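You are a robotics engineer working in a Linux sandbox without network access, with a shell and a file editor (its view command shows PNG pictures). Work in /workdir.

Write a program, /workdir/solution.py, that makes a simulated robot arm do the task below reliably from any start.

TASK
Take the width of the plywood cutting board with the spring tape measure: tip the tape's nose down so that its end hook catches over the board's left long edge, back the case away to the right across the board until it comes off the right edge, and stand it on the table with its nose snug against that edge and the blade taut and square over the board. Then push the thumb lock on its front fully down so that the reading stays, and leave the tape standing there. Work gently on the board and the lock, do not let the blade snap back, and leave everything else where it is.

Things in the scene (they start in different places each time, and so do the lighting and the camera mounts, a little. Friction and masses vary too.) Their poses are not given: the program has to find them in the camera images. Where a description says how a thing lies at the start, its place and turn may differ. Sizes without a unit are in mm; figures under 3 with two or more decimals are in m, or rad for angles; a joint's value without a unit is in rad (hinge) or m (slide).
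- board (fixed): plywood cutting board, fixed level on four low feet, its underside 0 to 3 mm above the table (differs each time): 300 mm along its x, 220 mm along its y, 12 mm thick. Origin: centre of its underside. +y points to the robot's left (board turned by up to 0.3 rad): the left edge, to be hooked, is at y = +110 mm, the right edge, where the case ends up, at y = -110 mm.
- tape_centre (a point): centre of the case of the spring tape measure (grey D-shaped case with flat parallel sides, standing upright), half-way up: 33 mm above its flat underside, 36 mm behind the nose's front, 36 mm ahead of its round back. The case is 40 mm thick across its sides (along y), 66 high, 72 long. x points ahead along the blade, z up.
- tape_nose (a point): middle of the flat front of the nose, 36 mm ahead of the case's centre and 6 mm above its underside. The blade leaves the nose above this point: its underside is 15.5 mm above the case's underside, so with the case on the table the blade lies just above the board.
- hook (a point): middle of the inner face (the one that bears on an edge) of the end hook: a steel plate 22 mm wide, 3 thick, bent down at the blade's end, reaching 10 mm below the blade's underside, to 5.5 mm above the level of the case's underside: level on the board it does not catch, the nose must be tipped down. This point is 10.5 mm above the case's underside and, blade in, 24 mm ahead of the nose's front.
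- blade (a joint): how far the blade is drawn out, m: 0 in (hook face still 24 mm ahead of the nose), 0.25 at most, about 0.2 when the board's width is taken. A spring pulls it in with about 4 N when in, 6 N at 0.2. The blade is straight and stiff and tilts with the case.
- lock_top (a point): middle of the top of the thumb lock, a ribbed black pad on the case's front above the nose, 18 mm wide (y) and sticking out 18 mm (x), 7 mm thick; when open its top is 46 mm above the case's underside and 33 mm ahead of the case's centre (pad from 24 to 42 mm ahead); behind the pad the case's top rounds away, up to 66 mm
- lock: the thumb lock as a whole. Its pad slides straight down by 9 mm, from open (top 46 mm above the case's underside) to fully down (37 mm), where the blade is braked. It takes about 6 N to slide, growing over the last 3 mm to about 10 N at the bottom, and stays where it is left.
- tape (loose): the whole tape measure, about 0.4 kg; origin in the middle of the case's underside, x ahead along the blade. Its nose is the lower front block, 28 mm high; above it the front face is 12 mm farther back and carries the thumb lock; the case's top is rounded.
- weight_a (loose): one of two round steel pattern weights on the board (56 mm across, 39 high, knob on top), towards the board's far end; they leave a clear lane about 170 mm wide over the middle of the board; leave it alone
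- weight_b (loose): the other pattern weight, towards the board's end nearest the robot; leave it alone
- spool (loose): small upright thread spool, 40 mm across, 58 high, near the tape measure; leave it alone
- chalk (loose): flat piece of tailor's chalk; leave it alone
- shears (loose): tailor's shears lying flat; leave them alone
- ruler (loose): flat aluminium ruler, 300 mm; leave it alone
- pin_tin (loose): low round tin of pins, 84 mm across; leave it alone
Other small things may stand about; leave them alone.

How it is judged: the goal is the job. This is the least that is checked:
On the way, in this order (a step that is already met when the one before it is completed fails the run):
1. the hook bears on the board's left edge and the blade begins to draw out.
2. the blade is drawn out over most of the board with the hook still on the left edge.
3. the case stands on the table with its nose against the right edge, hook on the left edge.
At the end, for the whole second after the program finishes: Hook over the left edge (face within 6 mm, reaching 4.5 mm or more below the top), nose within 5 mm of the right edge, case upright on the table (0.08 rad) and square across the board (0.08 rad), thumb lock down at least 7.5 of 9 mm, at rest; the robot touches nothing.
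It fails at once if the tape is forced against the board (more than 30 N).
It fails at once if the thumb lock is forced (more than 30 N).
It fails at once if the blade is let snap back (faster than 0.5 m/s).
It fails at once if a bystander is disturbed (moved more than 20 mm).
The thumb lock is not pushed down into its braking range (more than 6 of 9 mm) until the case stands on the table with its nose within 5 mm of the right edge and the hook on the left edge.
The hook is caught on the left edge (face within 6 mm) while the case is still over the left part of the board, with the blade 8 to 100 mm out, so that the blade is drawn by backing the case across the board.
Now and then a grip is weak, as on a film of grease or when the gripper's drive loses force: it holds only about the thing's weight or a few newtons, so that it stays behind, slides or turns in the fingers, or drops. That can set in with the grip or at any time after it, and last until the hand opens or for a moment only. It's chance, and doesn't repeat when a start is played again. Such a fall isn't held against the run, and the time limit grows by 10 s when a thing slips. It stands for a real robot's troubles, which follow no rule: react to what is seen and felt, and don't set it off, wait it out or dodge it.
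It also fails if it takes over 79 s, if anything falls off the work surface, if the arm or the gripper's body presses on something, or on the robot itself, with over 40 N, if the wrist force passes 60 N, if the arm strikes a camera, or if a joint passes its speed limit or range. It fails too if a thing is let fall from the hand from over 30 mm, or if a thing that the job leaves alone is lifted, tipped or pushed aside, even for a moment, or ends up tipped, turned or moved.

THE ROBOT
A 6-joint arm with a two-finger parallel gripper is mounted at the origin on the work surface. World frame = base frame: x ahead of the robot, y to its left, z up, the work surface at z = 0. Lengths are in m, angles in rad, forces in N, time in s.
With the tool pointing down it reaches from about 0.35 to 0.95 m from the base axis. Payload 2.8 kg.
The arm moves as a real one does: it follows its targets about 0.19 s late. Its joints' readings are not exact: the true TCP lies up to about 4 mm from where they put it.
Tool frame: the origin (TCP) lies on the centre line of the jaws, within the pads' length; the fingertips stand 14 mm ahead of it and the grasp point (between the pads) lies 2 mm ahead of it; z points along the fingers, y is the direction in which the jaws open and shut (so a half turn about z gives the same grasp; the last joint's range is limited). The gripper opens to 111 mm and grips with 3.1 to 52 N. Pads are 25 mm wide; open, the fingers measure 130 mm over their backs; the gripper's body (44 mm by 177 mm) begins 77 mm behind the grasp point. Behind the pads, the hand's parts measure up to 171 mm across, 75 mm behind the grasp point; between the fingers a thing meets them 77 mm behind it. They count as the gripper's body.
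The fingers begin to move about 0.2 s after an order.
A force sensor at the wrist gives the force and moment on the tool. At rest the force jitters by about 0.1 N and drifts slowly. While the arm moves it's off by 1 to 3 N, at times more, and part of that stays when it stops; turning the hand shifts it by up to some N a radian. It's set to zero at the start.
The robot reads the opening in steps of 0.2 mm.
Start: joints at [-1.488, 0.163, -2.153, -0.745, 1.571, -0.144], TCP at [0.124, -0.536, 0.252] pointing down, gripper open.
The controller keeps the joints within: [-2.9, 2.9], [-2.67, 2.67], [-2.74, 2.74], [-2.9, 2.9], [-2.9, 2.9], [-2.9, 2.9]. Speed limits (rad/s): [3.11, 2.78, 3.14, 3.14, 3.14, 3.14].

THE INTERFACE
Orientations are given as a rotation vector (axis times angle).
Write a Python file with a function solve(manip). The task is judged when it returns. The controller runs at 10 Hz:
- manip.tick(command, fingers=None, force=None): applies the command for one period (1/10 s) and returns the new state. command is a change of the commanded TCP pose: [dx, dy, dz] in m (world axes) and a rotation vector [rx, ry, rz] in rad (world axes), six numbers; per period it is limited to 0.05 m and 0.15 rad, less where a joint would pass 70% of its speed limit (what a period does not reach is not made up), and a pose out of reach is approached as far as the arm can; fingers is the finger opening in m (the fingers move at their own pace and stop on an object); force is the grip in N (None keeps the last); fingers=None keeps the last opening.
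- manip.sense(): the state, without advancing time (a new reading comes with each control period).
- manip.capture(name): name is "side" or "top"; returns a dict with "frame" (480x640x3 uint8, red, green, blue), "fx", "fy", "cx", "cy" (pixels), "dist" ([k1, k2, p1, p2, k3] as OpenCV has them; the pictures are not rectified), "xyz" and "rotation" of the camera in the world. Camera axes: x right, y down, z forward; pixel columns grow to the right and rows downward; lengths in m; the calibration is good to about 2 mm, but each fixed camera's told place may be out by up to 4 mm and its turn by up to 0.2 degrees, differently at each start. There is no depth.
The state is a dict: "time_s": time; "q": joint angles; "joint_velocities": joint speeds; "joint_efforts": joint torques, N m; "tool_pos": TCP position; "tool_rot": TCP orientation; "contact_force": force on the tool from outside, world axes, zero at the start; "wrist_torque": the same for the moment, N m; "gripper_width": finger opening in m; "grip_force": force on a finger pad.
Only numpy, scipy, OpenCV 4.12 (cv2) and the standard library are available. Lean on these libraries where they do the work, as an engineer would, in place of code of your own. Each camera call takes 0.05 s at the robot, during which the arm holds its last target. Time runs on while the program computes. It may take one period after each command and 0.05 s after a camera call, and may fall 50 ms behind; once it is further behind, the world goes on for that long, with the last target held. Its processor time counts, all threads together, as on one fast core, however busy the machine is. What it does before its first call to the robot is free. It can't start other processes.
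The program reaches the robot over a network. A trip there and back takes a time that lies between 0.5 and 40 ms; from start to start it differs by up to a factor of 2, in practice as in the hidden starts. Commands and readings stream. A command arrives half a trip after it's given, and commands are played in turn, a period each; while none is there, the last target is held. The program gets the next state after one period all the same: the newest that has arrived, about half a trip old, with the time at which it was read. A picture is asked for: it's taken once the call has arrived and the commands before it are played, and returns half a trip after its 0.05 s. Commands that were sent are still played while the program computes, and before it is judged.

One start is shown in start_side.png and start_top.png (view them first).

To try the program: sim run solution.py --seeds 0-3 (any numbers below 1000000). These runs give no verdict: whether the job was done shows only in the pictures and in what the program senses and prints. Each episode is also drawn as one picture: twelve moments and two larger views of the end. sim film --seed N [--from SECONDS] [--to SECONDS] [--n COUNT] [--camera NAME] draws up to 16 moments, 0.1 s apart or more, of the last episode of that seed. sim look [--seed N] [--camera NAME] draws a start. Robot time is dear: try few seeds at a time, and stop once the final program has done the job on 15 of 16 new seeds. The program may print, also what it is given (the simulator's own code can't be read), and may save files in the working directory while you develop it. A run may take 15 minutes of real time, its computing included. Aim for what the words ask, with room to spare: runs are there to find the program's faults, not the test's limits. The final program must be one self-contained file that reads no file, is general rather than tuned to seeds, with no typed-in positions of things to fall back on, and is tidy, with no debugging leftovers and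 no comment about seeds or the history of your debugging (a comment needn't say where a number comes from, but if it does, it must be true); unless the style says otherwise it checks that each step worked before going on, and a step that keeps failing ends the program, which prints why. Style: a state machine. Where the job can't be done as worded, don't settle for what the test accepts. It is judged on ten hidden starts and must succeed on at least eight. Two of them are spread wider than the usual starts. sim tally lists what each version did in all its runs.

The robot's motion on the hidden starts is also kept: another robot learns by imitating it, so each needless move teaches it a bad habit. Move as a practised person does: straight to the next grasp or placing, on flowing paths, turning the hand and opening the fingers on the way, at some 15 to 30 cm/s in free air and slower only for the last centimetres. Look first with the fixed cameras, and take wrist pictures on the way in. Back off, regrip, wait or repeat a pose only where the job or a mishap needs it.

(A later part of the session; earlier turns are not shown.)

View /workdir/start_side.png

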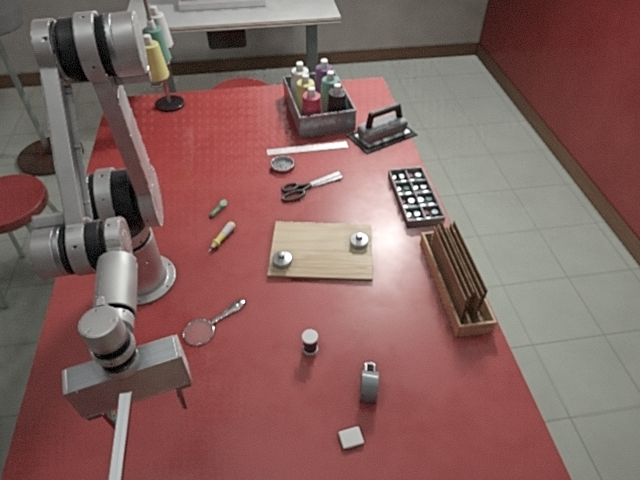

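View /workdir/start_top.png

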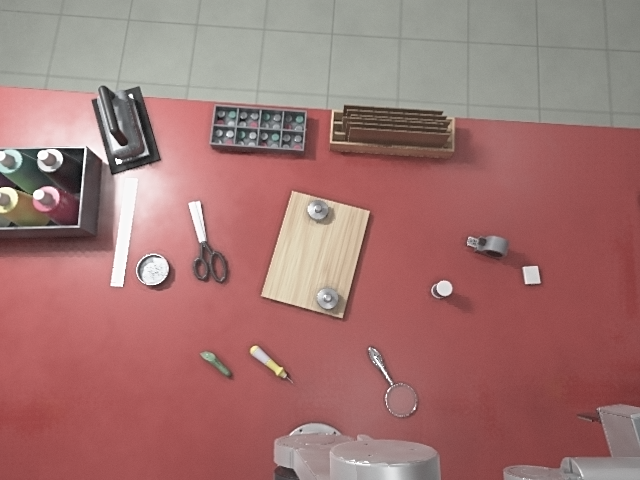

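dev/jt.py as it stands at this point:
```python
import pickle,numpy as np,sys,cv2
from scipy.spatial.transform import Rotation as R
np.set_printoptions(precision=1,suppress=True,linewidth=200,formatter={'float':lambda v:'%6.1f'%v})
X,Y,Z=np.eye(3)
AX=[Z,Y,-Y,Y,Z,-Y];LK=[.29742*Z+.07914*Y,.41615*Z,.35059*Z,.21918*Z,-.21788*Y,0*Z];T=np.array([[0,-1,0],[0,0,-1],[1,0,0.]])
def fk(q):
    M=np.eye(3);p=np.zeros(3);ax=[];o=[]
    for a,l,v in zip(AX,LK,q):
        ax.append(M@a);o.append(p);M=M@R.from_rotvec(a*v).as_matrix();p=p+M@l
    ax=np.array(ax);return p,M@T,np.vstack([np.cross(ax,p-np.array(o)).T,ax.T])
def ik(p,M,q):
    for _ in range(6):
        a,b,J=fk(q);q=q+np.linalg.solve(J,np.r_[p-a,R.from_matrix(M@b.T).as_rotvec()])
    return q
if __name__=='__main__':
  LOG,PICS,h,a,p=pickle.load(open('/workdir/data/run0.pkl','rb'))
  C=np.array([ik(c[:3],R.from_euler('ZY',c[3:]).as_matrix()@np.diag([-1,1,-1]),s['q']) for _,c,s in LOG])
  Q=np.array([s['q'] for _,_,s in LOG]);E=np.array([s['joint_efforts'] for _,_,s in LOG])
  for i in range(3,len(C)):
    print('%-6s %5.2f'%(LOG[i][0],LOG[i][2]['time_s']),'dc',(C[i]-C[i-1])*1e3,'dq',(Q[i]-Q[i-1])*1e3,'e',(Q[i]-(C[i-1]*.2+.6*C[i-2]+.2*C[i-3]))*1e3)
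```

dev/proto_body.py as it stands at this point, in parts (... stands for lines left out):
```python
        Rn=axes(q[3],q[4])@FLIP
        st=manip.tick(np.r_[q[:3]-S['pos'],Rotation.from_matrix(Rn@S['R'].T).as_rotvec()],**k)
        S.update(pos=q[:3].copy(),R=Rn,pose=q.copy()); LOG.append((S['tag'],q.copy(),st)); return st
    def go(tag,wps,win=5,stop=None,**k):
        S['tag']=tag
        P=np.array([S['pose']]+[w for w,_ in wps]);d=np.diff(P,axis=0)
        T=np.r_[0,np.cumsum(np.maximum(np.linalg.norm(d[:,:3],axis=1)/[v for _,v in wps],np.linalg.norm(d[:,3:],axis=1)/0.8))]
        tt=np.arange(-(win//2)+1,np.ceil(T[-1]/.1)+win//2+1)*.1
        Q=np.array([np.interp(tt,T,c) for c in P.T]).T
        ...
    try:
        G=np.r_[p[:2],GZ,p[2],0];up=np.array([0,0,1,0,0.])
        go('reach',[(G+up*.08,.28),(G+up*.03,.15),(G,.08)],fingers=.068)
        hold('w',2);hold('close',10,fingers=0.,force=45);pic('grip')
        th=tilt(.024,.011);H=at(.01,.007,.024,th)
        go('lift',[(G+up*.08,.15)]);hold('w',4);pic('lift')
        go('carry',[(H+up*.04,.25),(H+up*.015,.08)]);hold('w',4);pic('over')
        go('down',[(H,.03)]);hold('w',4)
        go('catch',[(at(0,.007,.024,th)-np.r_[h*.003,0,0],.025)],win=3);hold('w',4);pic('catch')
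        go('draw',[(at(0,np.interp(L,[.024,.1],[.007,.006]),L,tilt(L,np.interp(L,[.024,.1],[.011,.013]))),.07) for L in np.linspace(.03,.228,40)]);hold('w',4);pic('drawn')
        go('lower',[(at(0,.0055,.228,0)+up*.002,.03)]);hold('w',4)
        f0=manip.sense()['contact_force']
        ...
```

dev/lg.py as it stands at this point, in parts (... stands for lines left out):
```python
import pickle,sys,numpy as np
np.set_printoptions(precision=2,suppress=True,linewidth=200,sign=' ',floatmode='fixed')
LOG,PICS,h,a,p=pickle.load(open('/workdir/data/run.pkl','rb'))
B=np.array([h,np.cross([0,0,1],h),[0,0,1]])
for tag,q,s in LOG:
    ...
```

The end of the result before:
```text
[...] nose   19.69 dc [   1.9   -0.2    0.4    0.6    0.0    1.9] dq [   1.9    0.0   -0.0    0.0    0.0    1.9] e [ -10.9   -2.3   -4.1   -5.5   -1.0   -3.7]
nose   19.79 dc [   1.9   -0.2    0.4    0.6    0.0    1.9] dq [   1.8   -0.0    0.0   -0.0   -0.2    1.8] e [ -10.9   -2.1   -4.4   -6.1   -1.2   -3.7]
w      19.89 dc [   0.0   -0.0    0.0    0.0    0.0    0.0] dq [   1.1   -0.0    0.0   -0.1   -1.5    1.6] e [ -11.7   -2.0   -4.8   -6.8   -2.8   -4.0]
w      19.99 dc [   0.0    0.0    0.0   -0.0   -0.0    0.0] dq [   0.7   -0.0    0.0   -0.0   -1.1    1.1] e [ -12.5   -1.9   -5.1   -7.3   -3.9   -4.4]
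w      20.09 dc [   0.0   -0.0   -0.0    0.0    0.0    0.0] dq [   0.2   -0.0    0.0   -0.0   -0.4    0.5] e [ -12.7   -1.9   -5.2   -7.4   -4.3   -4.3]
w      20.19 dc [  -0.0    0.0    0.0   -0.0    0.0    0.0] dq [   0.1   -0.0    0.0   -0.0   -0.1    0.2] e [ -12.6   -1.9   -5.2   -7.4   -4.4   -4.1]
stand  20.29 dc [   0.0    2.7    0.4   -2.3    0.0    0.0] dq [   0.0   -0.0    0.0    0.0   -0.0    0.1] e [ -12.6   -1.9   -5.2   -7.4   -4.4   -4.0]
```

```bash
cd /workdir/dev; python3 - <<'E'
s=open('proto_body.py').read()
s=s.replace("def go(tag,wps,win=5,stop=None,**k):","def go(tag,wps,win=5,stop=None,rate=.8,**k):").replace("axis=1)/0.8))]","axis=1)/rate))]")
s=s.replace("[.007,.006]),L,tilt(L,np.interp(L,[.024,.1],[.011,.013]))),.07) for L in np.linspace(.03,.228,40)])","[.006,.0045]),L,tilt(L,np.interp(L,[.024,.1],[.012,.015]))),min(.06,.25*L+.012)) for L in np.linspace(.03,.228,40)],rate=.17)")
s=s.replace("th=tilt(.024,.011);H=at(.01,.007,","th=tilt(.024,.012);H=at(.01,.006,").replace("at(0,.007,.024,th)","at(0,.006,.024,th)")
s=s.replace("pic('grip')","").replace("pic('lift')","").replace("pic('over')","").replace("pic('catch')","")
open('proto_body.py','w').write(s)
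E
cat vis.py proto_body.py > proto.py; cd ..; sim run dev/proto.py --seeds 0; cat > dev/lg.py <<'E'
import pickle,sys,numpy as np
from jt import *
np.set_printoptions(formatter={'float':lambda v:'%5.1f'%v})
LOG,PICS,h,a,p=pickle.load(open('/workdir/data/run.pkl','rb'))
B=np.array([h,np.cross([0,0,1],h),[0,0,1]]);edge=np.r_[a[:2],0]+h*.11
C=np.array([ik(c[:3],R.from_euler('ZY',c[3:]).as_matrix()@np.diag([-1,1,-1]),s['q']) for _,c,s in LOG])
for i,(tag,q,s) in enumerate(LOG):
    if tag in('reach','carry','lift','close') or i<4:continue
    M=R.from_rotvec(s['tool_rot']).as_matrix()@np.diag([-1,1,-1])
    o=s['tool_pos']+M@[.036,0,-.0337];t=o+M@[0,0,.0055];L=(edge-t)@h/(M[:,0]@h);hk=t+M[:,0]*max(L,.024)
    print('%-5s %5.1f'%(tag,s['time_s']),'L %5.1f hook %4.1f nose %4.1f'%(L*1e3,hk[2]*1e3,o[2]*1e3),'v%3.0f'%(abs(C[i]-C[i-1]).max()*1e3),(s['q']-(C[i-1]*.2+.6*C[i-2]+.2*C[i-3]))*1e3,'F',B@s['contact_force'],'T',B@s['wrist_torque']*10,'%.1f'%(s['gripper_width']*1e3))
E
python3 dev/lg.py
```

```text
seed 0: ran (32.7 s, 0.45 s of it while the program computed)
  peaks (forces smoothed over 0.04 s; joint_speed as a share of its limit): {'wrist_N': 27.6, 'joint_speed': 0.26}
  printed:
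    [ 0.47689341  0.08822794 -0.29216941] [ 0.61724818 -0.34675423  1.17607257] 0.898849606513977 [-0.00150642 -0.00014943]
seed 0 drawn, picture: /workdir/pics/film_22_0.png
1 run
w       3.8 L 453.2 hook  5.9 nose  1.2 v  0 [ -0.1  -2.5   0.3   3.1  -1.7  -0.0] F [ -0.0  -0.4  -0.2] T [ -0.0  -0.1  -0.0] 67.9
w       3.9 L 453.2 hook  5.4 nose  0.7 v  0 [ -0.0  -2.4   0.5   2.3  -1.7   0.0] F [ -0.0  -0.4  -0.2] T [ -0.1   0.0   0.0] 67.9
w       6.0 L 453.2 hook 83.0 nose 78.3 v  0 [  0.0   0.7   0.3  -1.2  -1.7   0.0] F [ -0.1  -0.6  -4.2] T [ -0.3  -0.0  -0.1] 39.8
w       6.1 L 453.0 hook 83.2 nose 78.4 v  0 [  0.0   1.1   0.1   0.3  -1.7   0.0] F [  0.1  -0.4  -4.6] T [ -0.0   0.0   0.1] 39.8
w       6.2 L 452.9 hook 83.2 nose 78.2 v  0 [  0.0   1.1   0.1   1.2  -1.7   0.0] F [  0.0  -0.3  -4.7] T [ -0.2   0.2   0.0] 39.8
w       6.3 L 452.9 hook 83.5 nose 78.5 v  0 [  0.0   0.6   0.1   1.5  -1.7   0.0] F [ -0.1  -0.4  -4.8] T [ -0.3   0.1   0.1] 39.8
w       9.3 L  15.0 hook 21.1 nose 33.2 v  0 [ -1.5  -2.4  -1.2   9.9  -0.5  -0.1] F [ -0.2  -0.5  -5.2] T [ -0.3 -10.9  -0.1] 39.8
w       9.4 L  13.4 hook 21.2 nose 33.3 v  0 [ -1.2  -2.5  -0.0   7.1  -0.6   0.2] F [ -0.1  -0.5  -5.0] T [ -0.2 -10.7   0.2] 39.8
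w       9.5 L  12.6 hook 21.5 nose 33.5 v  0 [ -0.9  -2.6   0.4   5.5  -0.9   0.4] F [ -0.3  -0.4  -5.0] T [ -0.3 -10.7   0.1] 39.8
w       9.6 L  12.2 hook 21.5 nose 33.5 v  0 [ -0.7  -2.3   0.6   4.6  -1.3   0.4] F [ -0.2  -0.4  -5.0] T [ -0.3 -10.8   0.0] 39.8
down    9.7 L  12.1 hook 21.3 nose 33.3 v  1 [ -0.5  -1.7   0.6   4.0  -1.3   0.4] F [ -0.4  -0.3  -5.0] T [ -0.3 -10.7   0.1] 39.8
down    9.8 L  12.0 hook 21.1 nose 33.1 v  3 [ -0.4  -1.3   0.7   3.6  -1.3   0.4] F [ -0.3  -0.2  -5.0] T [ -0.2 -10.5   0.1] 39.8
down    9.9 L  11.8 hook 20.7 nose 32.8 v  5 [ -0.4  -1.1   0.8   3.0  -1.3   0.4] F [ -0.4  -0.3  -5.0] T [ -0.3 -10.3   0.1] 39.8
down   10.0 L  11.5 hook 19.8 nose 31.8 v  7 [ -0.4  -1.0   1.2   2.5  -1.3   0.4] F [ -0.4   0.0  -5.0] T [ -0.2 -10.6   0.0] 39.8
down   10.1 L  11.1 hook 18.0 nose 30.0 v  7 [ -0.4  -0.9   2.0   2.4  -1.3   0.4] F [ -0.1  -0.3  -5.0] T [ -0.2 -10.6   0.2] 39.8
down   10.2 L  10.6 hook 15.6 nose 27.6 v  7 [ -0.4  -0.7   3.0   2.7  -1.3   0.4] F [  0.1  -0.1  -4.9] T [ -0.3 -10.6   0.3] 39.8
down   10.3 L  10.2 hook 12.9 nose 24.9 v  5 [ -0.4  -0.7   4.0   3.1  -1.3   0.4] F [ -0.3  -0.1  -5.2] T [ -0.2 -10.7   0.1] 39.8
down   10.4 L   9.9 hook 10.5 nose 22.5 v  2 [ -0.4  -0.8   4.9   3.6  -1.3   0.4] F [ -0.5  -0.3  -5.1] T [ -0.0 -10.7   0.1] 39.8
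down   10.5 L   9.6 hook  8.8 nose 20.8 v  1 [ -0.4  -1.0   5.5   4.0  -1.3   0.4] F [  0.1  -0.5  -5.1] T [ -0.2 -10.8   0.1] 39.8
w      10.6 L  10.2 hook  7.5 nose 19.5 v  0 [ -0.4  -1.3   4.2   3.9  -1.3   0.4] F [ -0.4  -0.3  -5.1] T [ -0.2 -10.6   0.0] 39.8
w      10.7 L  11.0 hook  6.8 nose 18.8 v  0 [ -0.4  -1.4   2.5   3.8  -1.3   0.4] F [ -0.2  -0.5  -4.9] T [ -0.1 -10.6   0.1] 39.8
w      10.8 L  11.2 hook  6.6 nose 18.6 v  0 [ -0.4  -1.5   1.8   3.4  -1.3   0.4] F [ -0.2  -0.3  -4.8] T [ -0.4 -10.7   0.2] 39.8
w      10.9 L  11.4 hook  6.5 nose 18.5 v  0 [ -0.4  -1.5   1.4   3.2  -1.3   0.4] F [ -0.2  -0.3  -4.9] T [ -0.1 -10.6   0.2] 39.8
catch  11.0 L  11.6 hook  6.4 nose 18.4 v  2 [ -0.4  -1.5   1.1   3.1  -1.3   0.4] F [ -0.1  -0.3  -4.9] T [ -0.2 -10.6   0.1] 39.8
catch  11.1 L  11.8 hook  6.2 nose 18.3 v  5 [ -0.2  -1.4   0.7   2.8  -1.3   0.5] F [ -0.1  -0.5  -5.0] T [ -0.3 -10.6   0.1] 39.8
catch  11.2 L  12.5 hook  5.7 nose 17.8 v  7 [  0.7  -0.7   0.1   2.3  -0.8   1.5] F [ -0.1  -0.1  -5.0] T [ -0.2 -10.6   0.1] 39.8
catch  11.3 L  13.8 hook  4.8 nose 16.8 v  6 [  2.9   0.7   0.0   2.3   0.3   2.3] F [ -0.2  -0.2  -4.9] T [ -0.2 -10.7   0.0] 39.8
catch  11.4 L  16.0 hook  3.8 nose 15.9 v  6 [  5.7   2.8   0.3   2.8  -0.3   1.6] F [  0.1   0.2  -5.0] T [  0.1 -11.0  -0.4] 39.8
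catch  11.5 L  20.0 hook  2.8 nose 14.9 v  5 [  5.3   4.8   0.6   2.8  -0.8   1.3] F [  0.4   0.1  -2.4] T [  0.2  -9.0  -0.1] 39.8
catch  11.6 L  24.1 hook  3.1 nose 15.3 v  2 [  3.2   4.3   1.1   3.2  -0.7   1.1] F [ -0.1  -0.2  -4.8] T [ -0.2 -10.6   0.2] 39.8
catch  11.7 L  27.3 hook  2.1 nose 16.4 v  0 [  1.5   2.0   1.1   4.2  -0.6   1.2] F [ -0.6  -0.3  -4.8] T [ -0.2 -10.5  -0.1] 39.8
w      11.8 L  28.4 hook  2.4 nose 17.4 v  0 [  0.6   0.2   1.4   3.9  -0.4   1.1] F [  0.9  -0.2  -5.3] T [  0.2 -13.6  -0.1] 39.8
w      11.9 L  28.6 hook  2.8 nose 17.9 v  0 [  0.3  -0.6   1.4   3.3  -0.2   0.8] F [  2.0  -0.0  -5.6] T [  0.3 -15.8  -0.1] 39.8
w      12.0 L  28.6 hook  2.8 nose 17.9 v  0 [  0.2  -0.7   1.2   3.0  -0.1   0.6] F [  2.9  -0.2  -6.1] T [  0.0 -17.8  -0.1] 39.8
w      12.1 L  28.7 hook  2.7 nose 17.9 v  0 [  0.1  -0.8   1.0   2.9  -0.1   0.5] F [  3.4  -0.4  -6.3] T [  0.0 -19.2  -0.1] 39.8
draw   12.2 L  28.8 hook  2.7 nose 18.0 v  2 [ -0.0  -0.9   0.9   2.9  -0.0   0.4] F [  3.9  -0.2  -6.4] T [  0.1 -20.3  -0.1] 39.8
draw   12.3 L  28.9 hook  2.7 nose 18.0 v  9 [ -0.2  -1.1   0.7   2.7  -0.1   0.1] F [  4.1   0.2  -6.4] T [  0.8 -20.5  -0.5] 39.8
draw   12.4 L  29.2 hook  2.7 nose 18.1 v 19 [ -0.3  -1.3  -0.1   1.1  -1.1  -0.7] F [  4.9   1.1  -5.7] T [  2.6 -20.9  -1.5] 39.8
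draw   12.5 L  29.8 hook  2.7 nose 18.4 v 26 [ -0.4  -1.4  -0.7  -0.1  -3.8  -1.3] F [  5.2   1.2  -5.1] T [  2.6 -21.0  -1.5] 39.8
draw   12.6 L  29.9 hook  2.8 nose 18.3 v 28 [ -0.4  -1.4  -0.6   0.1  -3.7  -1.2] F [  5.0   0.7  -5.8] T [  1.9 -20.6  -0.9] 39.8
draw   12.7 L  30.0 hook  3.0 nose 18.2 v 28 [ -0.4  -1.3  -0.1   1.1  -3.1  -0.6] F [  3.9  -0.0  -6.4] T [ -0.1 -19.9  -0.0] 39.8
draw   12.8 L  30.3 hook  3.3 nose 18.2 v 27 [ -0.6  -1.4   0.3   2.2  -2.6  -0.0] F [  4.0  -0.4  -6.2] T [ -0.7 -19.7   0.3] 39.8
draw   12.9 L  30.4 hook  3.6 nose 18.1 v 27 [ -0.6  -1.5   0.5   2.8  -2.1   0.2] F [  3.9  -0.5  -6.2] T [ -0.7 -19.4   0.3] 39.8
draw   13.0 L  30.6 hook  4.0 nose 18.1 v 27 [ -0.6  -1.5   0.6   3.0  -1.8   0.2] F [  3.9  -0.9  -5.9] T [ -0.9 -19.3   0.4] 39.8
draw   13.1 L  30.7 hook  4.3 nose 18.1 v 27 [ -0.6  -1.4   0.6   3.1  -1.5   0.2] F [  4.2  -0.8  -6.2] T [ -0.8 -19.0   0.3] 39.8
draw   13.2 L  31.0 hook  4.6 nose 18.0 v 27 [ -0.6  -1.4   0.5   3.0  -1.3   0.1] F [  4.0  -0.5  -6.0] T [ -0.6 -18.7   0.2] 39.8
draw   13.3 L  31.5 hook  4.8 nose 18.0 v 28 [ -0.5  -1.4   0.4   3.0  -1.2   0.0] F [  4.1  -0.2  -6.4] T [ -0.7 -18.5   0.1] 39.8
draw   13.4 L  32.2 hook  4.9 nose 18.0 v 28 [ -0.5  -1.4   0.4   3.0  -1.1   0.0] F [  4.1  -0.5  -6.3] T [ -0.8 -18.3   0.1] 39.8
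draw   13.5 L  33.1 hook  5.0 nose 18.0 v 27 [ -0.5  -1.5   0.4   3.0  -1.0   0.0] F [  4.1  -0.2  -6.0] T [ -0.7 -18.0   0.1] 39.8
draw   13.6 L  34.1 hook  5.0 nose 18.1 v 27 [ -0.5  -1.5   0.5   3.1  -1.0   0.0] F [  4.1  -0.3  -6.3] T [ -0.8 -17.7   0.1] 39.8
draw   13.7 L  35.1 hook  5.0 nose 18.1 v 27 [ -0.5  -1.5   0.5   3.2  -1.0   0.0] F [  4.0  -0.6  -6.2] T [ -0.7 -17.7   0.1] 39.8
draw   13.8 L  36.3 hook  5.0 nose 18.1 v 27 [ -0.5  -1.6   0.5   3.2  -1.0   0.0] F [  4.0  -0.4  -5.7] T [ -0.7 -17.6   0.1] 39.8
draw   13.9 L  37.5 hook  5.0 nose 18.1 v 26 [ -0.5  -1.6   0.5   3.2  -1.0  -0.0] F [  4.1  -0.2  -5.8] T [ -0.4 -17.2   0.2] 39.8
draw   14.0 L  38.8 hook  5.0 nose 18.2 v 25 [ -0.5  -1.7   0.5   3.2  -1.0  -0.0] F [  4.1   0.1  -5.4] T [ -0.3 -17.0   0.2] 39.8
draw   14.1 L  40.2 hook  5.0 nose 18.2 v 25 [ -0.4  -1.7   0.5   3.3  -1.0   0.0] F [  4.6  -0.3  -5.5] T [ -0.2 -16.9  -0.0] 39.8
draw   14.2 L  41.7 hook  5.0 nose 18.2 v 24 [ -0.4  -1.7   0.6   3.4  -1.1   0.0] F [  4.6  -0.2  -5.4] T [ -0.3 -16.9  -0.0] 39.8
draw   14.3 L  43.2 hook  5.0 nose 18.2 v 23 [ -0.4  -1.8   0.6   3.4  -1.1   0.0] F [  4.0  -0.2  -5.6] T [ -0.2 -16.9  -0.1] 39.8
draw   14.4 L  44.8 hook  5.0 nose 18.3 v 23 [ -0.4  -1.9   0.5   3.5  -1.1  -0.0] F [  4.3  -0.1  -5.6] T [  0.1 -16.5  -0.1] 39.8
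draw   14.5 L  46.5 hook  5.1 nose 18.5 v 22 [ -0.4  -2.3   0.5   3.6  -1.2  -0.0] F [  4.1  -0.3  -5.8] T [  0.0 -15.9  -0.1] 39.8
draw   14.6 L  48.3 hook  5.3 nose 18.7 v 21 [ -0.4  -2.8   0.4   3.7  -1.2  -0.1] F [  3.9  -0.1  -6.0] T [  0.4 -15.6   0.1] 39.8
draw   14.7 L  50.0 hook  5.7 nose 19.1 v 21 [ -0.4  -3.5   0.4   3.7  -1.2  -0.1] F [  4.1   0.1  -6.0] T [  0.8 -15.6   0.1] 39.8
draw   14.8 L  51.7 hook  6.2 nose 19.5 v 20 [ -0.4  -4.3   0.4   3.6  -1.2  -0.1] F [  4.4   0.1  -5.8] T [  0.8 -15.2  -0.0] 39.8
draw   14.9 L  53.5 hook  6.7 nose 20.1 v 19 [ -0.4  -5.2   0.4   3.6  -1.2  -0.1] F [  4.0   0.3  -6.4] T [  0.9 -15.2   0.0] 39.8
draw   15.0 L  55.5 hook  7.3 nose 20.6 v 19 [ -0.4  -6.2   0.4   3.6  -1.3  -0.1] F [  4.2   0.3  -5.8] T [  0.9 -14.8   0.1] 39.8
draw   15.1 L  57.5 hook  7.7 nose 21.0 v 18 [ -0.4  -6.9   0.5   3.5  -1.3  -0.1] F [  4.4   0.4  -5.4] T [  1.1 -14.9   0.1] 39.8
draw   15.2 L  59.6 hook  7.1 nose 20.5 v 18 [ -0.4  -5.5   0.8   2.8  -0.9  -0.0] F [  5.3   0.2  -3.1] T [  0.3 -17.2   0.1] 39.8
draw   15.3 L  62.0 hook  6.4 nose 19.9 v 17 [ -0.3  -4.0   1.0   2.4  -1.0   0.1] F [  5.2  -0.7  -3.3] T [ -0.9 -17.3   0.1] 39.8
draw   15.4 L  64.4 hook  6.2 nose 19.8 v 17 [ -0.4  -3.7   1.0   2.4  -1.0   0.0] F [  5.1  -0.8  -3.3] T [ -0.9 -17.0  -0.1] 39.8
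draw   15.5 L  66.9 hook  6.2 nose 19.9 v 16 [ -0.4  -3.9   1.0   2.5  -0.9   0.0] F [  5.2  -0.6  -3.4] T [ -0.9 -17.0  -0.1] 39.8
draw   15.6 L  69.4 hook  6.1 nose 20.0 v 16 [ -0.4  -4.0   0.9   2.5  -0.9  -0.0] F [  5.1  -0.8  -3.3] T [ -0.9 -16.9  -0.3] 39.8
draw   15.7 L  72.0 hook  6.1 nose 20.1 v 15 [ -0.3  -4.1   0.9   2.5  -0.9  -0.0] F [  5.4  -1.1  -3.4] T [ -0.8 -17.1  -0.2] 39.8
draw   15.8 L  74.8 hook  6.1 nose 20.1 v 15 [ -0.3  -4.1   0.9   2.5  -0.8  -0.0] F [  5.3  -0.8  -3.1] T [ -0.8 -17.0  -0.2] 39.8
draw   15.9 L  77.5 hook  6.0 nose 20.2 v 15 [ -0.3  -4.1   0.9   2.5  -0.8  -0.0] F [  5.6  -0.6  -3.2] T [ -0.9 -17.2  -0.1] 39.8
draw   16.0 L  80.4 hook  6.0 nose 20.2 v 14 [ -0.3  -4.2   0.9   2.4  -0.7  -0.0] F [  5.6  -0.6  -3.2] T [ -0.9 -17.1  -0.2] 39.8
draw   16.1 L  83.4 hook  5.9 nose 20.3 v 14 [ -0.3  -4.2   0.9   2.4  -0.7  -0.1] F [  5.2  -0.9  -2.9] T [ -1.0 -17.3  -0.3] 39.8
draw   16.2 L  86.5 hook  5.8 nose 20.3 v 14 [ -0.3  -4.2   0.9   2.5  -0.7  -0.0] F [  5.2  -0.7  -3.0] T [ -1.0 -17.1  -0.2] 39.8
draw   16.3 L  89.6 hook  5.8 nose 20.4 v 14 [ -0.3  -4.2   0.9   2.5  -0.7  -0.0] F [  5.1  -0.9  -2.9] T [ -1.0 -17.1  -0.3] 39.8
draw   16.4 L  92.9 hook  5.8 nose 20.5 v 14 [ -0.3  -4.3   0.8   2.4  -0.6  -0.1] F [  4.9  -0.8  -2.9] T [ -0.9 -17.3  -0.2] 39.8
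draw   16.5 L  96.2 hook  5.7 nose 20.5 v 14 [ -0.3  -4.3   0.8   2.4  -0.5  -0.1] F [  5.4  -0.6  -2.8] T [ -1.1 -17.4  -0.4] 39.8
draw   16.6 L  99.6 hook  5.7 nose 20.6 v 14 [ -0.3  -4.3   0.8   2.4  -0.5  -0.1] F [  5.5  -0.7  -2.9] T [ -1.2 -17.3  -0.3] 39.8
draw   16.7 L 103.1 hook  5.6 nose 20.6 v 14 [ -0.3  -4.4   0.8   2.4  -0.4  -0.1] F [  5.6  -0.6  -2.7] T [ -1.2 -17.2  -0.5] 39.8
draw   16.8 L 106.7 hook  5.6 nose 20.6 v 14 [ -0.3  -4.4   0.8   2.4  -0.5  -0.1] F [  5.4  -0.6  -3.0] T [ -1.4 -17.3  -0.5] 39.8
draw   16.9 L 110.4 hook  5.6 nose 20.6 v 14 [ -0.2  -4.4   0.8   2.5  -0.5  -0.0] F [  5.5  -1.2  -3.0] T [ -1.5 -17.0  -0.6] 39.8
draw   17.0 L 114.2 hook  5.6 nose 20.6 v 13 [ -0.2  -4.5   0.8   2.6  -0.5   0.0] F [  5.1  -0.9  -3.1] T [ -1.7 -17.0  -0.5] 39.8
draw   17.1 L 118.2 hook  5.6 nose 20.6 v 13 [ -0.2  -4.5   0.8   2.6  -0.5   0.1] F [  5.2  -1.2  -3.1] T [ -1.6 -17.0  -0.6] 39.8
draw   17.2 L 122.2 hook  5.5 nose 20.6 v 13 [ -0.2  -4.5   0.8   2.7  -0.5   0.1] F [  5.6  -1.0  -2.9] T [ -1.8 -17.0  -0.9] 39.8
draw   17.3 L 126.3 hook  5.5 nose 20.5 v 13 [ -0.2  -4.5   0.8   2.7  -0.5   0.1] F [  5.4  -1.1  -3.2] T [ -2.1 -16.8  -1.0] 39.8
draw   17.4 L 130.6 hook  5.5 nose 20.5 v 12 [ -0.2  -4.6   0.8   2.8  -0.5   0.1] F [  5.5  -1.2  -3.6] T [ -2.2 -16.7  -0.9] 39.8
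draw   17.5 L 134.9 hook  5.5 nose 20.5 v 12 [ -0.2  -4.6   0.8   2.8  -0.5   0.2] F [  5.4  -1.4  -3.7] T [ -2.2 -16.6  -1.2] 39.8
draw   17.6 L 139.4 hook  5.5 nose 20.5 v 13 [ -0.2  -4.6   0.7   2.8  -0.5   0.2] F [  6.3  -0.9  -4.2] T [ -2.2 -16.6  -1.2] 39.8
draw   17.7 L 144.0 hook  5.4 nose 20.5 v 13 [ -0.2  -4.6   0.7   2.9  -0.5   0.2] F [  5.7  -0.9  -3.6] T [ -2.4 -16.6  -1.4] 39.8
draw   17.8 L 148.7 hook  5.4 nose 20.5 v 13 [ -0.1  -4.6   0.7   2.9  -0.5   0.3] F [  5.7  -1.0  -3.9] T [ -2.7 -16.6  -1.6] 39.8
draw   17.9 L 153.6 hook  5.4 nose 20.4 v 13 [ -0.1  -4.7   0.7   2.9  -0.5   0.3] F [  6.1  -1.4  -3.8] T [ -2.7 -16.5  -1.7] 39.8
draw   18.0 L 158.6 hook  5.4 nose 20.4 v 14 [ -0.1  -4.7   0.7   3.0  -0.5   0.3] F [  6.1  -1.3  -3.4] T [ -2.9 -16.4  -1.8] 39.8
draw   18.1 L 163.7 hook  5.4 nose 20.4 v 14 [ -0.1  -4.7   0.7   3.0  -0.5   0.4] F [  6.2  -1.3  -3.7] T [ -3.0 -16.6  -1.8] 39.8
draw   18.2 L 169.0 hook  5.3 nose 20.4 v 14 [ -0.1  -4.7   0.7   3.0  -0.5   0.4] F [  5.8  -1.5  -4.2] T [ -2.8 -16.5  -2.0] 39.8
draw   18.3 L 174.4 hook  5.3 nose 20.4 v 15 [ -0.1  -4.7   0.7   3.1  -0.5   0.5] F [  5.8  -1.5  -4.2] T [ -2.9 -16.4  -2.3] 39.8
draw   18.4 L 179.9 hook  5.3 nose 20.4 v 15 [ -0.0  -4.7   0.7   3.1  -0.5   0.5] F [  5.8  -1.6  -3.5] T [ -3.1 -16.2  -2.4] 39.8
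draw   18.5 L 185.5 hook  5.3 nose 20.3 v 15 [  0.0  -4.7   0.6   3.2  -0.5   0.6] F [  6.0  -1.7  -4.3] T [ -3.3 -16.2  -2.4] 39.8
draw   18.6 L 191.3 hook  5.3 nose 20.3 v 15 [  0.1  -4.8   0.6   3.2  -0.4   0.7] F [  6.2  -1.3  -3.8] T [ -3.3 -16.1  -2.6] 39.8
draw   18.7 L 197.1 hook  5.2 nose 20.3 v 15 [  0.1  -4.8   0.6   3.3  -0.4   0.7] F [  5.9  -1.6  -4.5] T [ -3.1 -16.0  -2.6] 39.8
draw   18.8 L 203.0 hook  5.2 nose 20.3 v 15 [  0.1  -4.8   0.6   3.3  -0.4   0.8] F [  6.0  -1.6  -4.0] T [ -3.2 -16.0  -2.7] 39.8
draw   18.9 L 208.9 hook  5.2 nose 20.3 v 14 [  0.2  -4.8   0.6   3.4  -0.4   0.9] F [  6.5  -1.4  -4.5] T [ -3.3 -15.9  -2.9] 39.8
draw   19.0 L 214.6 hook  5.1 nose 20.2 v 11 [  0.3  -4.8   0.6   3.5  -0.4   1.1] F [  6.2  -1.5  -4.5] T [ -3.1 -15.9  -3.0] 39.8
draw   19.1 L 219.9 hook  5.1 nose 20.2 v  6 [  0.6  -4.8   0.7   3.8  -0.5   1.7] F [  5.8  -1.3  -4.3] T [ -3.0 -16.0  -2.8] 39.8
draw   19.2 L 224.0 hook  5.0 nose 20.1 v  2 [  0.9  -4.8   0.7   4.1  -0.6   2.3] F [  6.0  -1.4  -4.0] T [ -2.7 -16.1  -2.4] 39.8
draw   19.3 L 226.5 hook  5.0 nose 20.1 v  0 [  0.8  -4.7   0.7   4.1  -0.6   2.5] F [  6.0  -1.1  -4.2] T [ -2.7 -16.1  -2.4] 39.8
w      19.4 L 227.8 hook  5.0 nose 20.1 v  0 [  0.3  -4.7   0.5   3.8  -0.5   1.9] F [  6.0  -1.2  -4.4] T [ -2.7 -15.9  -2.6] 39.8
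w      19.5 L 228.2 hook  5.0 nose 20.1 v  0 [ -0.2  -4.6   0.3   3.4  -0.4   1.3] F [  6.0  -1.3  -4.3] T [ -2.7 -15.9  -2.6] 39.8
w      19.6 L 228.3 hook  5.1 nose 20.2 v  0 [ -0.5  -4.6   0.2   3.2  -0.4   0.9] F [  6.1  -1.5  -4.2] T [ -2.9 -16.0  -2.8] 39.8
w      19.7 L 228.4 hook  5.1 nose 20.2 v  0 [ -0.6  -4.6   0.2   3.1  -0.3   0.7] F [  6.3  -1.4  -4.3] T [ -2.9 -15.8  -2.9] 39.8
lower  19.9 L 228.4 hook  5.1 nose 20.2 v  1 [ -0.6  -4.6   0.2   3.0  -0.3   0.6] F [  6.2  -1.4  -4.3] T [ -3.0 -15.7  -2.9] 39.8
lower  20.0 L 228.4 hook  5.2 nose 20.2 v  5 [ -0.7  -4.5   0.2   2.7  -0.1   0.4] F [  6.2  -1.5  -4.4] T [ -2.8 -15.4  -2.7] 39.8
lower  20.1 L 228.3 hook  5.4 nose 19.9 v 10 [ -0.9  -4.4   0.1   2.1   0.3  -0.0] F [  5.9  -1.4  -4.5] T [ -2.5 -14.5  -2.5] 39.8
lower  20.2 L 228.3 hook  5.7 nose 19.1 v 14 [ -1.0  -4.4   0.0   1.6   0.5  -0.5] F [  5.8  -1.3  -4.6] T [ -2.2 -13.3  -2.4] 39.8
lower  20.3 L 228.2 hook  5.9 nose 17.6 v 15 [ -0.9  -4.7   0.0   1.9   0.3  -0.4] F [  6.1  -1.3  -4.9] T [ -2.4 -12.6  -2.3] 39.8
lower  20.4 L 228.2 hook  6.1 nose 15.3 v 15 [ -0.6  -5.0   0.1   2.7  -0.4   0.1] F [  6.1  -1.5  -5.1] T [ -2.9 -12.2  -2.7] 39.8
lower  20.5 L 228.2 hook  6.3 nose 12.7 v 14 [ -0.4  -5.2   0.1   3.4  -1.1   0.6] F [  5.9  -1.6  -5.5] T [ -3.1 -11.6  -3.3] 39.8
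lower  20.6 L 228.3 hook  6.5 nose 10.1 v 12 [ -0.2  -5.3   0.1   3.9  -1.6   0.8] F [  6.1  -2.1  -5.6] T [ -3.4 -10.6  -3.6] 39.8
lower  20.7 L 228.4 hook  6.7 nose  7.6 v  9 [ -0.1  -5.4   0.1   4.3  -2.3   1.1] F [  6.2  -2.1  -6.1] T [ -3.6  -9.8  -3.8] 39.8
lower  20.8 L 228.6 hook  6.8 nose  5.3 v  4 [  0.1  -5.5   0.1   4.9  -3.0   1.6] F [  5.9  -2.0  -5.8] T [ -3.9  -9.3  -4.1] 39.8
lower  20.9 L 228.8 hook  6.8 nose  3.5 v  1 [  0.2  -5.5   0.1   5.3  -3.6   1.8] F [  6.0  -1.8  -6.1] T [ -3.5  -9.4  -3.9] 39.8
w      21.0 L 228.9 hook  6.9 nose  2.6 v  0 [  0.0  -5.2   0.0   5.1  -3.6   1.9] F [  6.0  -1.8  -5.8] T [ -3.6  -9.1  -4.1] 39.8
w      21.1 L 228.9 hook  7.1 nose  2.3 v  0 [ -0.2  -4.9  -0.0   4.5  -3.1   1.5] F [  6.2  -1.8  -5.8] T [ -3.4  -8.5  -3.8] 39.8
w      21.2 L 228.9 hook  7.2 nose  2.3 v  0 [ -0.5  -4.7  -0.0   4.0  -2.7   1.0] F [  6.2  -1.7  -6.0] T [ -3.2  -8.1  -3.3] 39.8
w      21.3 L 228.9 hook  7.3 nose  2.4 v  0 [ -0.6  -4.6  -0.0   3.8  -2.5   0.8] F [  6.2  -1.6  -6.1] T [ -3.0  -7.9  -3.3] 39.8
nose   21.4 L 228.9 hook  7.3 nose  2.4 v  2 [ -0.6  -4.6  -0.0   3.7  -2.4   0.5] F [  6.0  -1.4  -5.9] T [ -2.4  -7.7  -2.6] 39.8
nose   21.5 L 228.9 hook  7.3 nose  2.4 v  2 [ -1.0  -4.5  -0.1   3.6  -2.4   0.1] F [  5.8  -1.3  -6.0] T [ -2.4  -7.8  -2.5] 39.8
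nose   21.6 L 228.9 hook  7.3 nose  2.4 v  2 [ -2.4  -4.4  -0.4   3.2  -2.4  -1.4] F [  5.8  -1.4  -5.9] T [ -2.3  -7.7  -2.6] 39.8
nose   21.7 L 228.9 hook  7.3 nose  2.4 v  2 [ -4.3  -4.3  -0.8   2.7  -2.4  -3.3] F [  5.8  -1.3  -6.0] T [ -2.4  -7.7  -2.7] 39.8
nose   21.8 L 228.9 hook  7.3 nose  2.4 v  2 [ -6.2  -4.2  -1.1   2.2  -2.4  -4.0] F [  5.9  -0.3  -5.9] T [ -0.0  -7.7   0.4] 39.8
nose   21.9 L 228.9 hook  7.3 nose  2.3 v  2 [ -8.0  -4.0  -1.5   1.7  -2.4  -4.8] F [  5.9   0.9  -5.8] T [  2.2  -7.6   3.1] 39.8
nose   22.0 L 228.8 hook  7.3 nose  2.4 v  2 [ -9.9  -3.9  -1.9   1.2  -2.4  -5.0] F [  5.9   1.1  -5.2] T [  2.9  -9.0   4.3] 39.8
nose   22.1 L 228.2 hook  7.3 nose  2.4 v  2 [-10.3  -3.7  -2.3   0.7  -2.4  -4.6] F [  5.7   0.5  -5.0] T [  1.5  -9.2   2.6] 39.8
nose   22.2 L 227.4 hook  7.3 nose  2.4 v  2 [-10.2  -3.6  -2.6   0.1  -2.4  -4.4] F [  5.8   0.2  -5.4] T [  0.9  -9.2   1.6] 39.8
nose   22.3 L 226.6 hook  7.3 nose  2.4 v  2 [-10.2  -3.4  -3.0  -0.4  -2.4  -4.2] F [  5.9  -0.1  -5.4] T [  0.5  -9.2   0.9] 39.8
nose   22.4 L 225.8 hook  7.3 nose  2.4 v  2 [-10.2  -3.3  -3.4  -0.9  -2.4  -4.0] F [  5.8  -0.3  -5.3] T [ -0.3  -9.2   0.0] 39.8
nose   22.5 L 225.0 hook  7.3 nose  2.4 v  2 [-10.3  -3.1  -3.8  -1.5  -2.4  -3.8] F [  5.7  -0.7  -5.3] T [ -1.0  -9.1  -0.6] 39.8
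nose   22.6 L 224.2 hook  7.3 nose  2.4 v  2 [-10.3  -3.0  -4.2  -2.0  -2.4  -3.6] F [  5.7  -0.8  -5.3] T [ -1.5  -9.1  -1.3] 39.8
nose   22.7 L 223.4 hook  7.3 nose  2.4 v  2 [-10.3  -2.8  -4.6  -2.6  -2.4  -3.3] F [  5.7  -1.3  -5.4] T [ -2.3  -9.0  -2.0] 39.8
nose   22.8 L 222.9 hook  7.2 nose  2.4 v  2 [-10.5  -2.7  -4.9  -3.2  -3.0  -3.2] F [ -1.6  -2.8  -5.2] T [ -5.5   5.0  -1.9] 39.8
w      22.9 L 222.8 hook  6.5 nose  2.3 v  0 [-10.4  -2.6  -5.2  -4.0  -6.2  -3.1] F [-11.3  -7.4  -2.9] T [-15.5  22.6  -0.1] 39.8
w      23.0 L 222.8 hook  6.0 nose  2.3 v  0 [-10.7  -2.5  -5.5  -4.5  -8.2  -3.5] F [-14.5  -8.5  -0.2] T [-17.7  28.4   0.1] 39.8
w      23.1 L 222.8 hook  5.9 nose  2.3 v  0 [-10.9  -2.5  -5.6  -4.6  -8.6  -3.5] F [-15.0  -8.4   0.2] T [-17.4  29.3   0.5] 39.8
w      23.2 L 222.8 hook  5.9 nose  2.3 v  0 [-10.8  -2.5  -5.6  -4.6  -8.7  -3.4] F [-15.2  -8.5   0.2] T [-17.6  29.5   0.7] 39.8
stand  23.3 L 222.8 hook  5.8 nose  2.3 v  3 [-10.8  -2.5  -5.6  -4.6  -8.7  -3.3] F [-15.3  -8.6   0.2] T [-17.8  29.7   0.8] 39.8
stand  23.4 L 222.8 hook  5.8 nose  2.3 v  3 [-10.8  -3.0  -5.6  -4.2  -8.7  -3.3] F [-15.3  -8.6   0.3] T [-17.8  29.8   0.8] 39.8
stand  23.5 L 222.8 hook  5.8 nose  2.3 v  3 [-10.8  -5.1  -5.9  -2.3  -8.7  -3.3] F [-15.3  -8.6   0.6] T [-17.8  29.7   0.7] 39.8
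stand  23.6 L 222.8 hook  5.1 nose  1.6 v  3 [-10.8  -6.2  -6.4   0.1  -8.9  -3.1] F [-15.4  -4.3   3.2] T [ -7.4  29.4   0.3] 39.8
w      23.7 L 222.9 hook  3.9 nose  0.4 v  0 [-10.8  -6.0  -6.7   2.2  -9.0  -3.0] F [-17.2  -4.4   3.7] T [ -8.8  32.0  -0.4] 39.8
w      23.8 L 222.9 hook  3.3 nose -0.1 v  0 [-10.8  -6.0  -7.0   2.1  -9.0  -3.1] F [-15.3  -3.7   3.4] T [ -6.5  29.0   1.8] 39.8
w      23.9 L 222.9 hook  3.1 nose -0.3 v  0 [-10.8  -5.7  -7.1   2.0  -9.1  -3.1] F [-16.0  -2.8   4.7] T [ -4.7  29.9   1.5] 39.8
w      24.0 L 222.9 hook  3.1 nose -0.3 v  0 [-10.8  -5.7  -7.1   1.9  -9.1  -3.1] F [-16.1  -2.3   4.8] T [ -3.7  29.7   1.6] 39.8
open   24.1 L 222.9 hook  3.1 nose -0.3 v  0 [-10.8  -5.7  -7.1   1.8  -9.1  -3.1] F [-16.1  -2.3   4.6] T [ -3.5  29.7   1.5] 39.8
open   24.2 L 222.9 hook  3.1 nose -0.3 v  0 [-10.8  -5.7  -7.1   1.8  -9.1  -3.1] F [-16.0  -2.3   4.6] T [ -3.4  29.8   1.5] 39.8
open   24.3 L 220.9 hook  4.5 nose -0.2 v  0 [ -9.4  -5.7  -7.2   2.0  -3.7  -3.1] F [ -0.0  -1.1   0.4] T [ -0.8  -0.0   0.0] 45.7
open   24.4 L 219.6 hook  4.5 nose -0.2 v  0 [ -6.3  -5.1  -5.3   2.0  -3.7  -1.9] F [ -0.0  -0.3   0.1] T [ -0.4  -0.0   0.0] 54.3
open   24.5 L 218.2 hook  4.6 nose -0.4 v  0 [ -3.5  -3.9  -2.8   2.0  -2.6  -1.3] F [ -0.2  -0.3   0.0] T [ -0.2  -0.0   0.1] 55.8
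open   24.6 L 217.3 hook  4.6 nose -0.4 v  0 [ -1.8  -3.3  -1.6   2.0  -2.2  -0.9] F [  0.2  -0.2   0.2] T [ -0.3  -0.0  -0.0] 56.0
open   24.7 L 216.8 hook  4.7 nose -0.4 v  0 [ -0.8  -3.2  -0.9   2.0  -2.0  -0.6] F [  0.1  -0.1   0.0] T [ -0.1  -0.0   0.1] 56.0
open   24.8 L 216.6 hook  4.8 nose -0.3 v  0 [ -0.4  -3.2  -0.5   2.0  -1.8  -0.5] F [  0.3  -0.1   0.2] T [  0.1  -0.1   0.0] 56.0
rise   25.0 L 216.5 hook  4.9 nose -0.2 v  4 [ -0.1  -3.2  -0.1   2.0  -1.6  -0.3] F [  0.1  -0.2   0.1] T [ -0.1   0.0   0.1] 56.0
rise   25.1 L 216.4 hook  4.9 nose -0.2 v 18 [ -0.1  -2.3   0.0   1.2  -1.6  -0.2] F [  0.1  -0.2   0.1] T [ -0.1   0.0   0.1] 56.0
rise   25.2 L 216.4 hook  4.1 nose -1.1 v 36 [ -0.1   2.1   0.9   3.4  -1.6  -0.2] F [ -0.1  -0.4  -0.4] T [ -0.0   0.1   0.1] 56.0
rise   25.3 L 216.4 hook  7.5 nose  2.4 v 51 [ -0.1   2.6   3.2   7.4  -1.5  -0.2] F [ -0.0   0.2  -0.4] T [  0.0  -0.1   0.0] 56.0
rise   25.4 L 216.4 hook 17.1 nose 12.0 v 54 [ -0.1  -0.3   6.9   7.7  -1.5  -0.2] F [  0.1  -0.1  -0.7] T [ -0.3  -0.2  -0.0] 56.0
rise   25.5 L 216.4 hook 28.6 nose 23.4 v 46 [ -0.1  -0.5   8.2   5.3  -1.5  -0.2] F [ -0.2  -0.7  -0.5] T [ -0.2  -0.1   0.1] 56.0
rise   25.6 L 216.4 hook 40.2 nose 35.0 v 31 [ -0.1   0.9   8.4   1.5  -1.5  -0.2] F [ -0.3  -0.2   0.1] T [ -0.1  -0.1   0.1] 56.0
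rise   25.7 L 216.4 hook 50.4 nose 45.2 v 14 [ -0.1   1.6   8.4  -2.3  -1.5  -0.2] F [ -0.0   0.3   0.4] T [ -0.1  -0.1   0.1] 56.0
rise   25.8 L 216.4 hook 57.3 nose 52.1 v  3 [ -0.1   1.2   7.7  -4.2  -1.5  -0.2] F [ -0.1  -0.3   0.4] T [ -0.2   0.0   0.1] 56.0
over   25.9 L 216.4 hook 59.8 nose 54.6 v  2 [ -0.1   0.6   5.1  -2.7  -1.5  -0.2] F [  0.1  -0.3   0.3] T [ -0.1   0.0  -0.0] 56.0
over   26.0 L 216.3 hook 59.7 nose 54.5 v  8 [ -0.2   0.5   3.2   0.2  -1.5   0.6] F [ -0.1  -0.1   0.2] T [ -0.1   0.0   0.1] 56.0
over   26.1 L 214.7 hook 59.1 nose 53.9 v 15 [  0.9   0.5   2.3   2.7  -1.5   1.6] F [ -0.2  -0.6   0.2] T [ -0.3   0.1   0.1] 50.1
over   26.2 L 210.9 hook 58.7 nose 53.5 v 21 [  1.6  -0.1   0.3   4.0  -1.5   2.7] F [ -0.4  -0.2   0.1] T [ -0.1   0.2   0.1] 38.6
over   26.3 L 204.4 hook 58.2 nose 53.0 v 22 [  1.8  -1.3  -3.5   4.5  -1.5   2.7] F [ -0.3  -0.3   0.1] T [ -0.1   0.1  -0.1] 26.5
over   26.4 L 196.0 hook 58.2 nose 53.1 v 17 [  1.2  -2.2  -5.0   4.6  -1.5   1.4] F [ -0.3  -0.5  -0.1] T [ -0.0  -0.0   0.0] 14.3
over   26.5 L 187.4 hook 59.1 nose 53.9 v 10 [  0.2  -2.7  -2.8   4.0  -1.5  -0.6] F [  0.7  -0.2  -0.2] T [ -0.3  -0.2  -0.1] 3.0
over   26.6 L 180.6 hook 59.5 nose 54.3 v  4 [ -0.8  -2.9  -1.8   3.5  -1.5  -2.2] F [  0.3   0.0   0.1] T [ -0.2  -0.2   0.0] 0.4
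over   26.7 L 176.4 hook 59.8 nose 54.6 v  1 [ -1.2  -3.1  -1.2   3.4  -1.5  -2.7] F [  0.1  -0.2   0.1] T [ -0.2  -0.3  -0.1] 0.4
appr   26.8 L 174.4 hook 59.9 nose 54.7 v  2 [ -1.2  -3.1  -0.7   3.5  -1.5  -2.1] F [ -0.1  -0.1  -0.0] T [ -0.2  -0.1  -0.0] 0.4
appr   26.9 L 173.8 hook 60.1 nose 54.9 v  9 [ -0.9  -3.6  -0.2   3.7  -1.5  -1.2] F [  0.1  -0.2   0.0] T [ -0.1  -0.0  -0.0] 0.4
appr   27.0 L 173.7 hook 60.2 nose 54.9 v 18 [ -0.7  -6.7   0.2   6.9  -1.5  -0.5] F [ -0.1  -0.3   0.3] T [ -0.3   0.1   0.0] 0.4
appr   27.1 L 173.6 hook 59.1 nose 53.9 v 24 [ -0.6  -9.8   0.4   8.7  -1.5  -0.3] F [  0.1  -0.4   0.2] T [ -0.2   0.0   0.2] 0.4
appr   27.2 L 173.5 hook 55.0 nose 49.8 v 24 [ -0.5  -7.7   0.5   5.6  -1.5  -0.2] F [  0.1  -0.3   0.4] T [ -0.3   0.0  -0.2] 0.4
appr   27.3 L 173.5 hook 48.3 nose 43.1 v 16 [ -0.4  -4.2   0.5   5.8  -1.5  -0.2] F [  0.6  -0.5  -0.1] T [ -0.2   0.1   0.0] 0.4
appr   27.4 L 173.6 hook 42.1 nose 37.0 v  8 [ -0.3  -2.6   0.1   7.1  -1.5  -0.2] F [  0.1  -0.2  -0.0] T [ -0.2  -0.1   0.0] 0.4
appr   27.5 L 173.6 hook 38.3 nose 33.2 v  2 [ -0.3  -2.7  -0.3   7.8  -1.5  -0.2] F [  0.3  -0.4  -0.0] T [ -0.1   0.2   0.1] 0.4
w      27.6 L 173.5 hook 37.2 nose 32.0 v  0 [ -0.2  -3.6   0.5   7.3  -1.5  -0.2] F [  0.1  -0.3   0.2] T [ -0.2   0.1   0.0] 0.4
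w      27.7 L 173.4 hook 37.4 nose 32.2 v  0 [ -0.2  -4.5   0.8   6.0  -1.5  -0.2] F [  0.1  -0.1  -0.1] T [ -0.0  -0.1   0.0] 0.4
w      27.8 L 173.4 hook 37.7 nose 32.5 v  0 [ -0.2  -4.8   0.8   4.8  -1.5  -0.2] F [  0.0  -0.2   0.1] T [ -0.1  -0.1  -0.1] 0.4
w      27.9 L 173.4 hook 37.8 nose 32.6 v  0 [ -0.2  -4.8   0.8   4.3  -1.5  -0.2] F [ -0.0  -0.2   0.1] T [ -0.1  -0.1   0.1] 0.4
press  28.2 L 173.4 hook 37.2 nose 32.0 v  4 [ -0.2  -3.3   0.8   4.0  -1.5  -0.2] F [  0.1  -0.3   0.0] T [ -0.1  -0.0   0.1] 0.4
press  28.3 L 173.4 hook 36.9 nose 31.6 v  4 [ -0.2  -2.6   0.7   3.3  -1.5  -0.2] F [  0.1   0.0  -0.0] T [ -0.0  -0.0  -0.0] 0.4
press  28.4 L 173.4 hook 36.2 nose 30.9 v  4 [ -0.2  -2.9   0.6   3.1  -1.5  -0.2] F [  0.2  -0.2   0.3] T [ -0.1  -0.0  -0.1] 0.4
press  28.5 L 173.4 hook 35.0 nose 29.8 v  4 [ -0.2  -2.9   0.4   3.6  -1.5  -0.2] F [  0.0  -0.1  -0.0] T [ -0.2  -0.0   0.0] 0.4
press  28.6 L 173.5 hook 33.9 nose 28.7 v  4 [ -0.2  -2.8   0.2   3.8  -1.5  -0.2] F [ -0.1  -0.3  -0.0] T [ -0.2   0.0   0.1] 0.4
press  28.7 L 173.2 hook 33.2 nose 27.8 v  4 [ -0.1  -2.9  -0.0   3.5  -0.7  -0.2] F [  1.1   0.0   4.7] T [  0.9  -1.6   0.0] 0.4
press  28.8 L 173.2 hook 32.5 nose 27.1 v  4 [ -0.1  -3.3  -0.3   2.9  -0.5  -0.2] F [  1.0   1.5   6.0] T [  3.4  -1.3  -0.0] 0.4
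press  28.9 L 173.2 hook 31.6 nose 26.1 v  4 [ -0.1  -3.5  -0.5   2.7  -0.5  -0.2] F [  1.1   0.9   6.0] T [  2.4  -1.5  -0.2] 0.4
press  29.0 L 173.2 hook 30.6 nose 25.2 v  4 [ -0.1  -3.5  -0.6   2.5  -0.5  -0.2] F [  1.1   1.0   6.0] T [  2.6  -1.2   0.1] 0.4
press  29.1 L 173.2 hook 29.5 nose 24.1 v  4 [ -0.1  -3.5  -0.2   3.1  -0.5  -0.2] F [  0.9   2.1   6.1] T [  4.8  -1.1  -0.3] 0.4
press  29.2 L 173.2 hook 28.5 nose 23.1 v  4 [ -0.1  -3.4  -0.2   3.0  -0.5  -0.2] F [  0.7   1.6   6.0] T [  4.5  -1.0  -0.2] 0.4
press  29.3 L 173.2 hook 27.5 nose 22.1 v  4 [ -0.1  -3.4  -0.2   2.9  -0.5  -0.2] F [  0.9   2.4   6.6] T [  5.3  -1.3  -0.3] 0.4
press  29.4 L 173.2 hook 26.6 nose 21.2 v  4 [ -0.1  -3.5  -0.3   2.7  -0.5  -0.1] F [  1.1   2.7   7.7] T [  6.1  -1.7  -0.4] 0.4
press  29.5 L 173.2 hook 25.7 nose 20.3 v  4 [ -0.1  -3.6  -0.3   2.5  -0.5  -0.1] F [  1.5   3.3   8.6] T [  7.0  -2.0  -0.4] 0.4
press  29.6 L 173.1 hook 24.8 nose 19.3 v  4 [ -0.1  -3.6  -0.4   2.4  -0.4  -0.1] F [  1.7   3.7   9.3] T [  7.9  -2.4  -0.5] 0.4
press  29.7 L 173.1 hook 23.9 nose 18.4 v  4 [ -0.1  -3.7  -0.4   2.0  -0.3  -0.1] F [  2.5   4.8  14.3] T [ 10.7  -3.7  -0.5] 0.4
w      29.8 L 172.9 hook 23.8 nose 18.2 v  0 [ -0.1  -4.2  -0.1  -0.2  -0.0  -0.1] F [  3.0   5.7  21.4] T [ 12.1  -3.8  -0.5] 0.4
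w      29.9 L 172.8 hook 23.7 nose 18.0 v  0 [ -0.1  -5.0   0.1  -1.0   0.5  -0.1] F [  3.4   6.5  26.1] T [ 14.0  -4.3  -0.3] 0.4
w      30.0 L 172.7 hook 23.7 nose 18.0 v  0 [ -0.1  -5.0   0.2  -1.7   0.5  -0.1] F [  3.3   6.7  26.7] T [ 14.4  -4.0  -0.5] 0.4
up     30.1 L 172.7 hook 23.7 nose 18.0 v  6 [ -0.1  -4.9   0.2  -1.9   0.5  -0.1] F [  3.1   6.8  26.5] T [ 14.2  -3.8  -0.5] 0.4
up     30.2 L 172.7 hook 23.7 nose 18.0 v 22 [ -0.1  -3.8   0.3  -2.9   0.5  -0.1] F [  3.0   6.8  26.4] T [ 14.4  -3.7  -0.4] 0.4
up     30.3 L 172.8 hook 24.0 nose 18.3 v 45 [ -0.1   1.5   0.9  -6.6   0.3  -0.2] F [  1.4   1.8  14.6] T [  3.8  -1.0   0.0] 0.4
up     30.4 L 173.0 hook 26.0 nose 20.5 v 62 [ -0.2   5.6   2.4   0.2   0.2  -0.2] F [  0.1   0.2  -1.5] T [  0.4  -0.1   0.1] 0.4
up     30.5 L 172.9 hook 35.1 nose 29.7 v 69 [ -0.2   7.7   4.5   0.5   0.2  -0.2] F [ -0.2  -0.5  -0.6] T [ -0.1  -0.0  -0.1] 0.4
up     30.6 L 172.8 hook 48.7 nose 43.2 v 69 [ -0.2   9.1   5.5  -2.2   0.2  -0.2] F [ -0.4  -0.4   0.2] T [ -0.2   0.1   0.2] 0.4
up     30.7 L 172.8 hook 63.6 nose 58.1 v 59 [ -0.2  10.0   4.1  -5.9   0.2  -0.2] F [ -0.2  -0.3   0.2] T [ -0.4   0.1   0.0] 0.4
up     30.8 L 172.9 hook 77.5 nose 72.0 v 39 [ -0.2  10.6   0.9  -9.7   0.2  -0.2] F [  0.2   0.2   0.2] T [ -0.1  -0.0  -0.1] 0.4
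up     30.9 L 172.9 hook 90.0 nose 84.4 v 17 [ -0.2  11.0   0.2 -13.8   0.2  -0.2] F [  0.2   0.1   0.4] T [ -0.2  -0.0   0.0] 0.4
up     31.0 L 172.8 hook 98.6 nose 93.0 v  4 [ -0.2  10.4  -0.2 -15.8   0.2  -0.2] F [ -0.2  -0.1   1.1] T [ -0.1   0.1  -0.0] 0.4
w      31.1 L 172.9 hook 102.2 nose 96.7 v  0 [ -0.2   8.4  -0.2 -11.0   0.2  -0.2] F [ -0.0  -0.3   0.2] T [ -0.0  -0.1  -0.1] 0.4
w      31.2 L 173.0 hook 103.4 nose 97.8 v  0 [ -0.2   5.5   0.1  -5.0   0.2  -0.2] F [  0.2  -0.3   0.1] T [ -0.2   0.0  -0.0] 0.4
w      31.3 L 173.0 hook 103.6 nose 98.1 v  0 [ -0.2   3.2   0.4  -0.6   0.2  -0.2] F [  0.2  -0.4  -0.1] T [ -0.2  -0.2   0.2] 0.4
```

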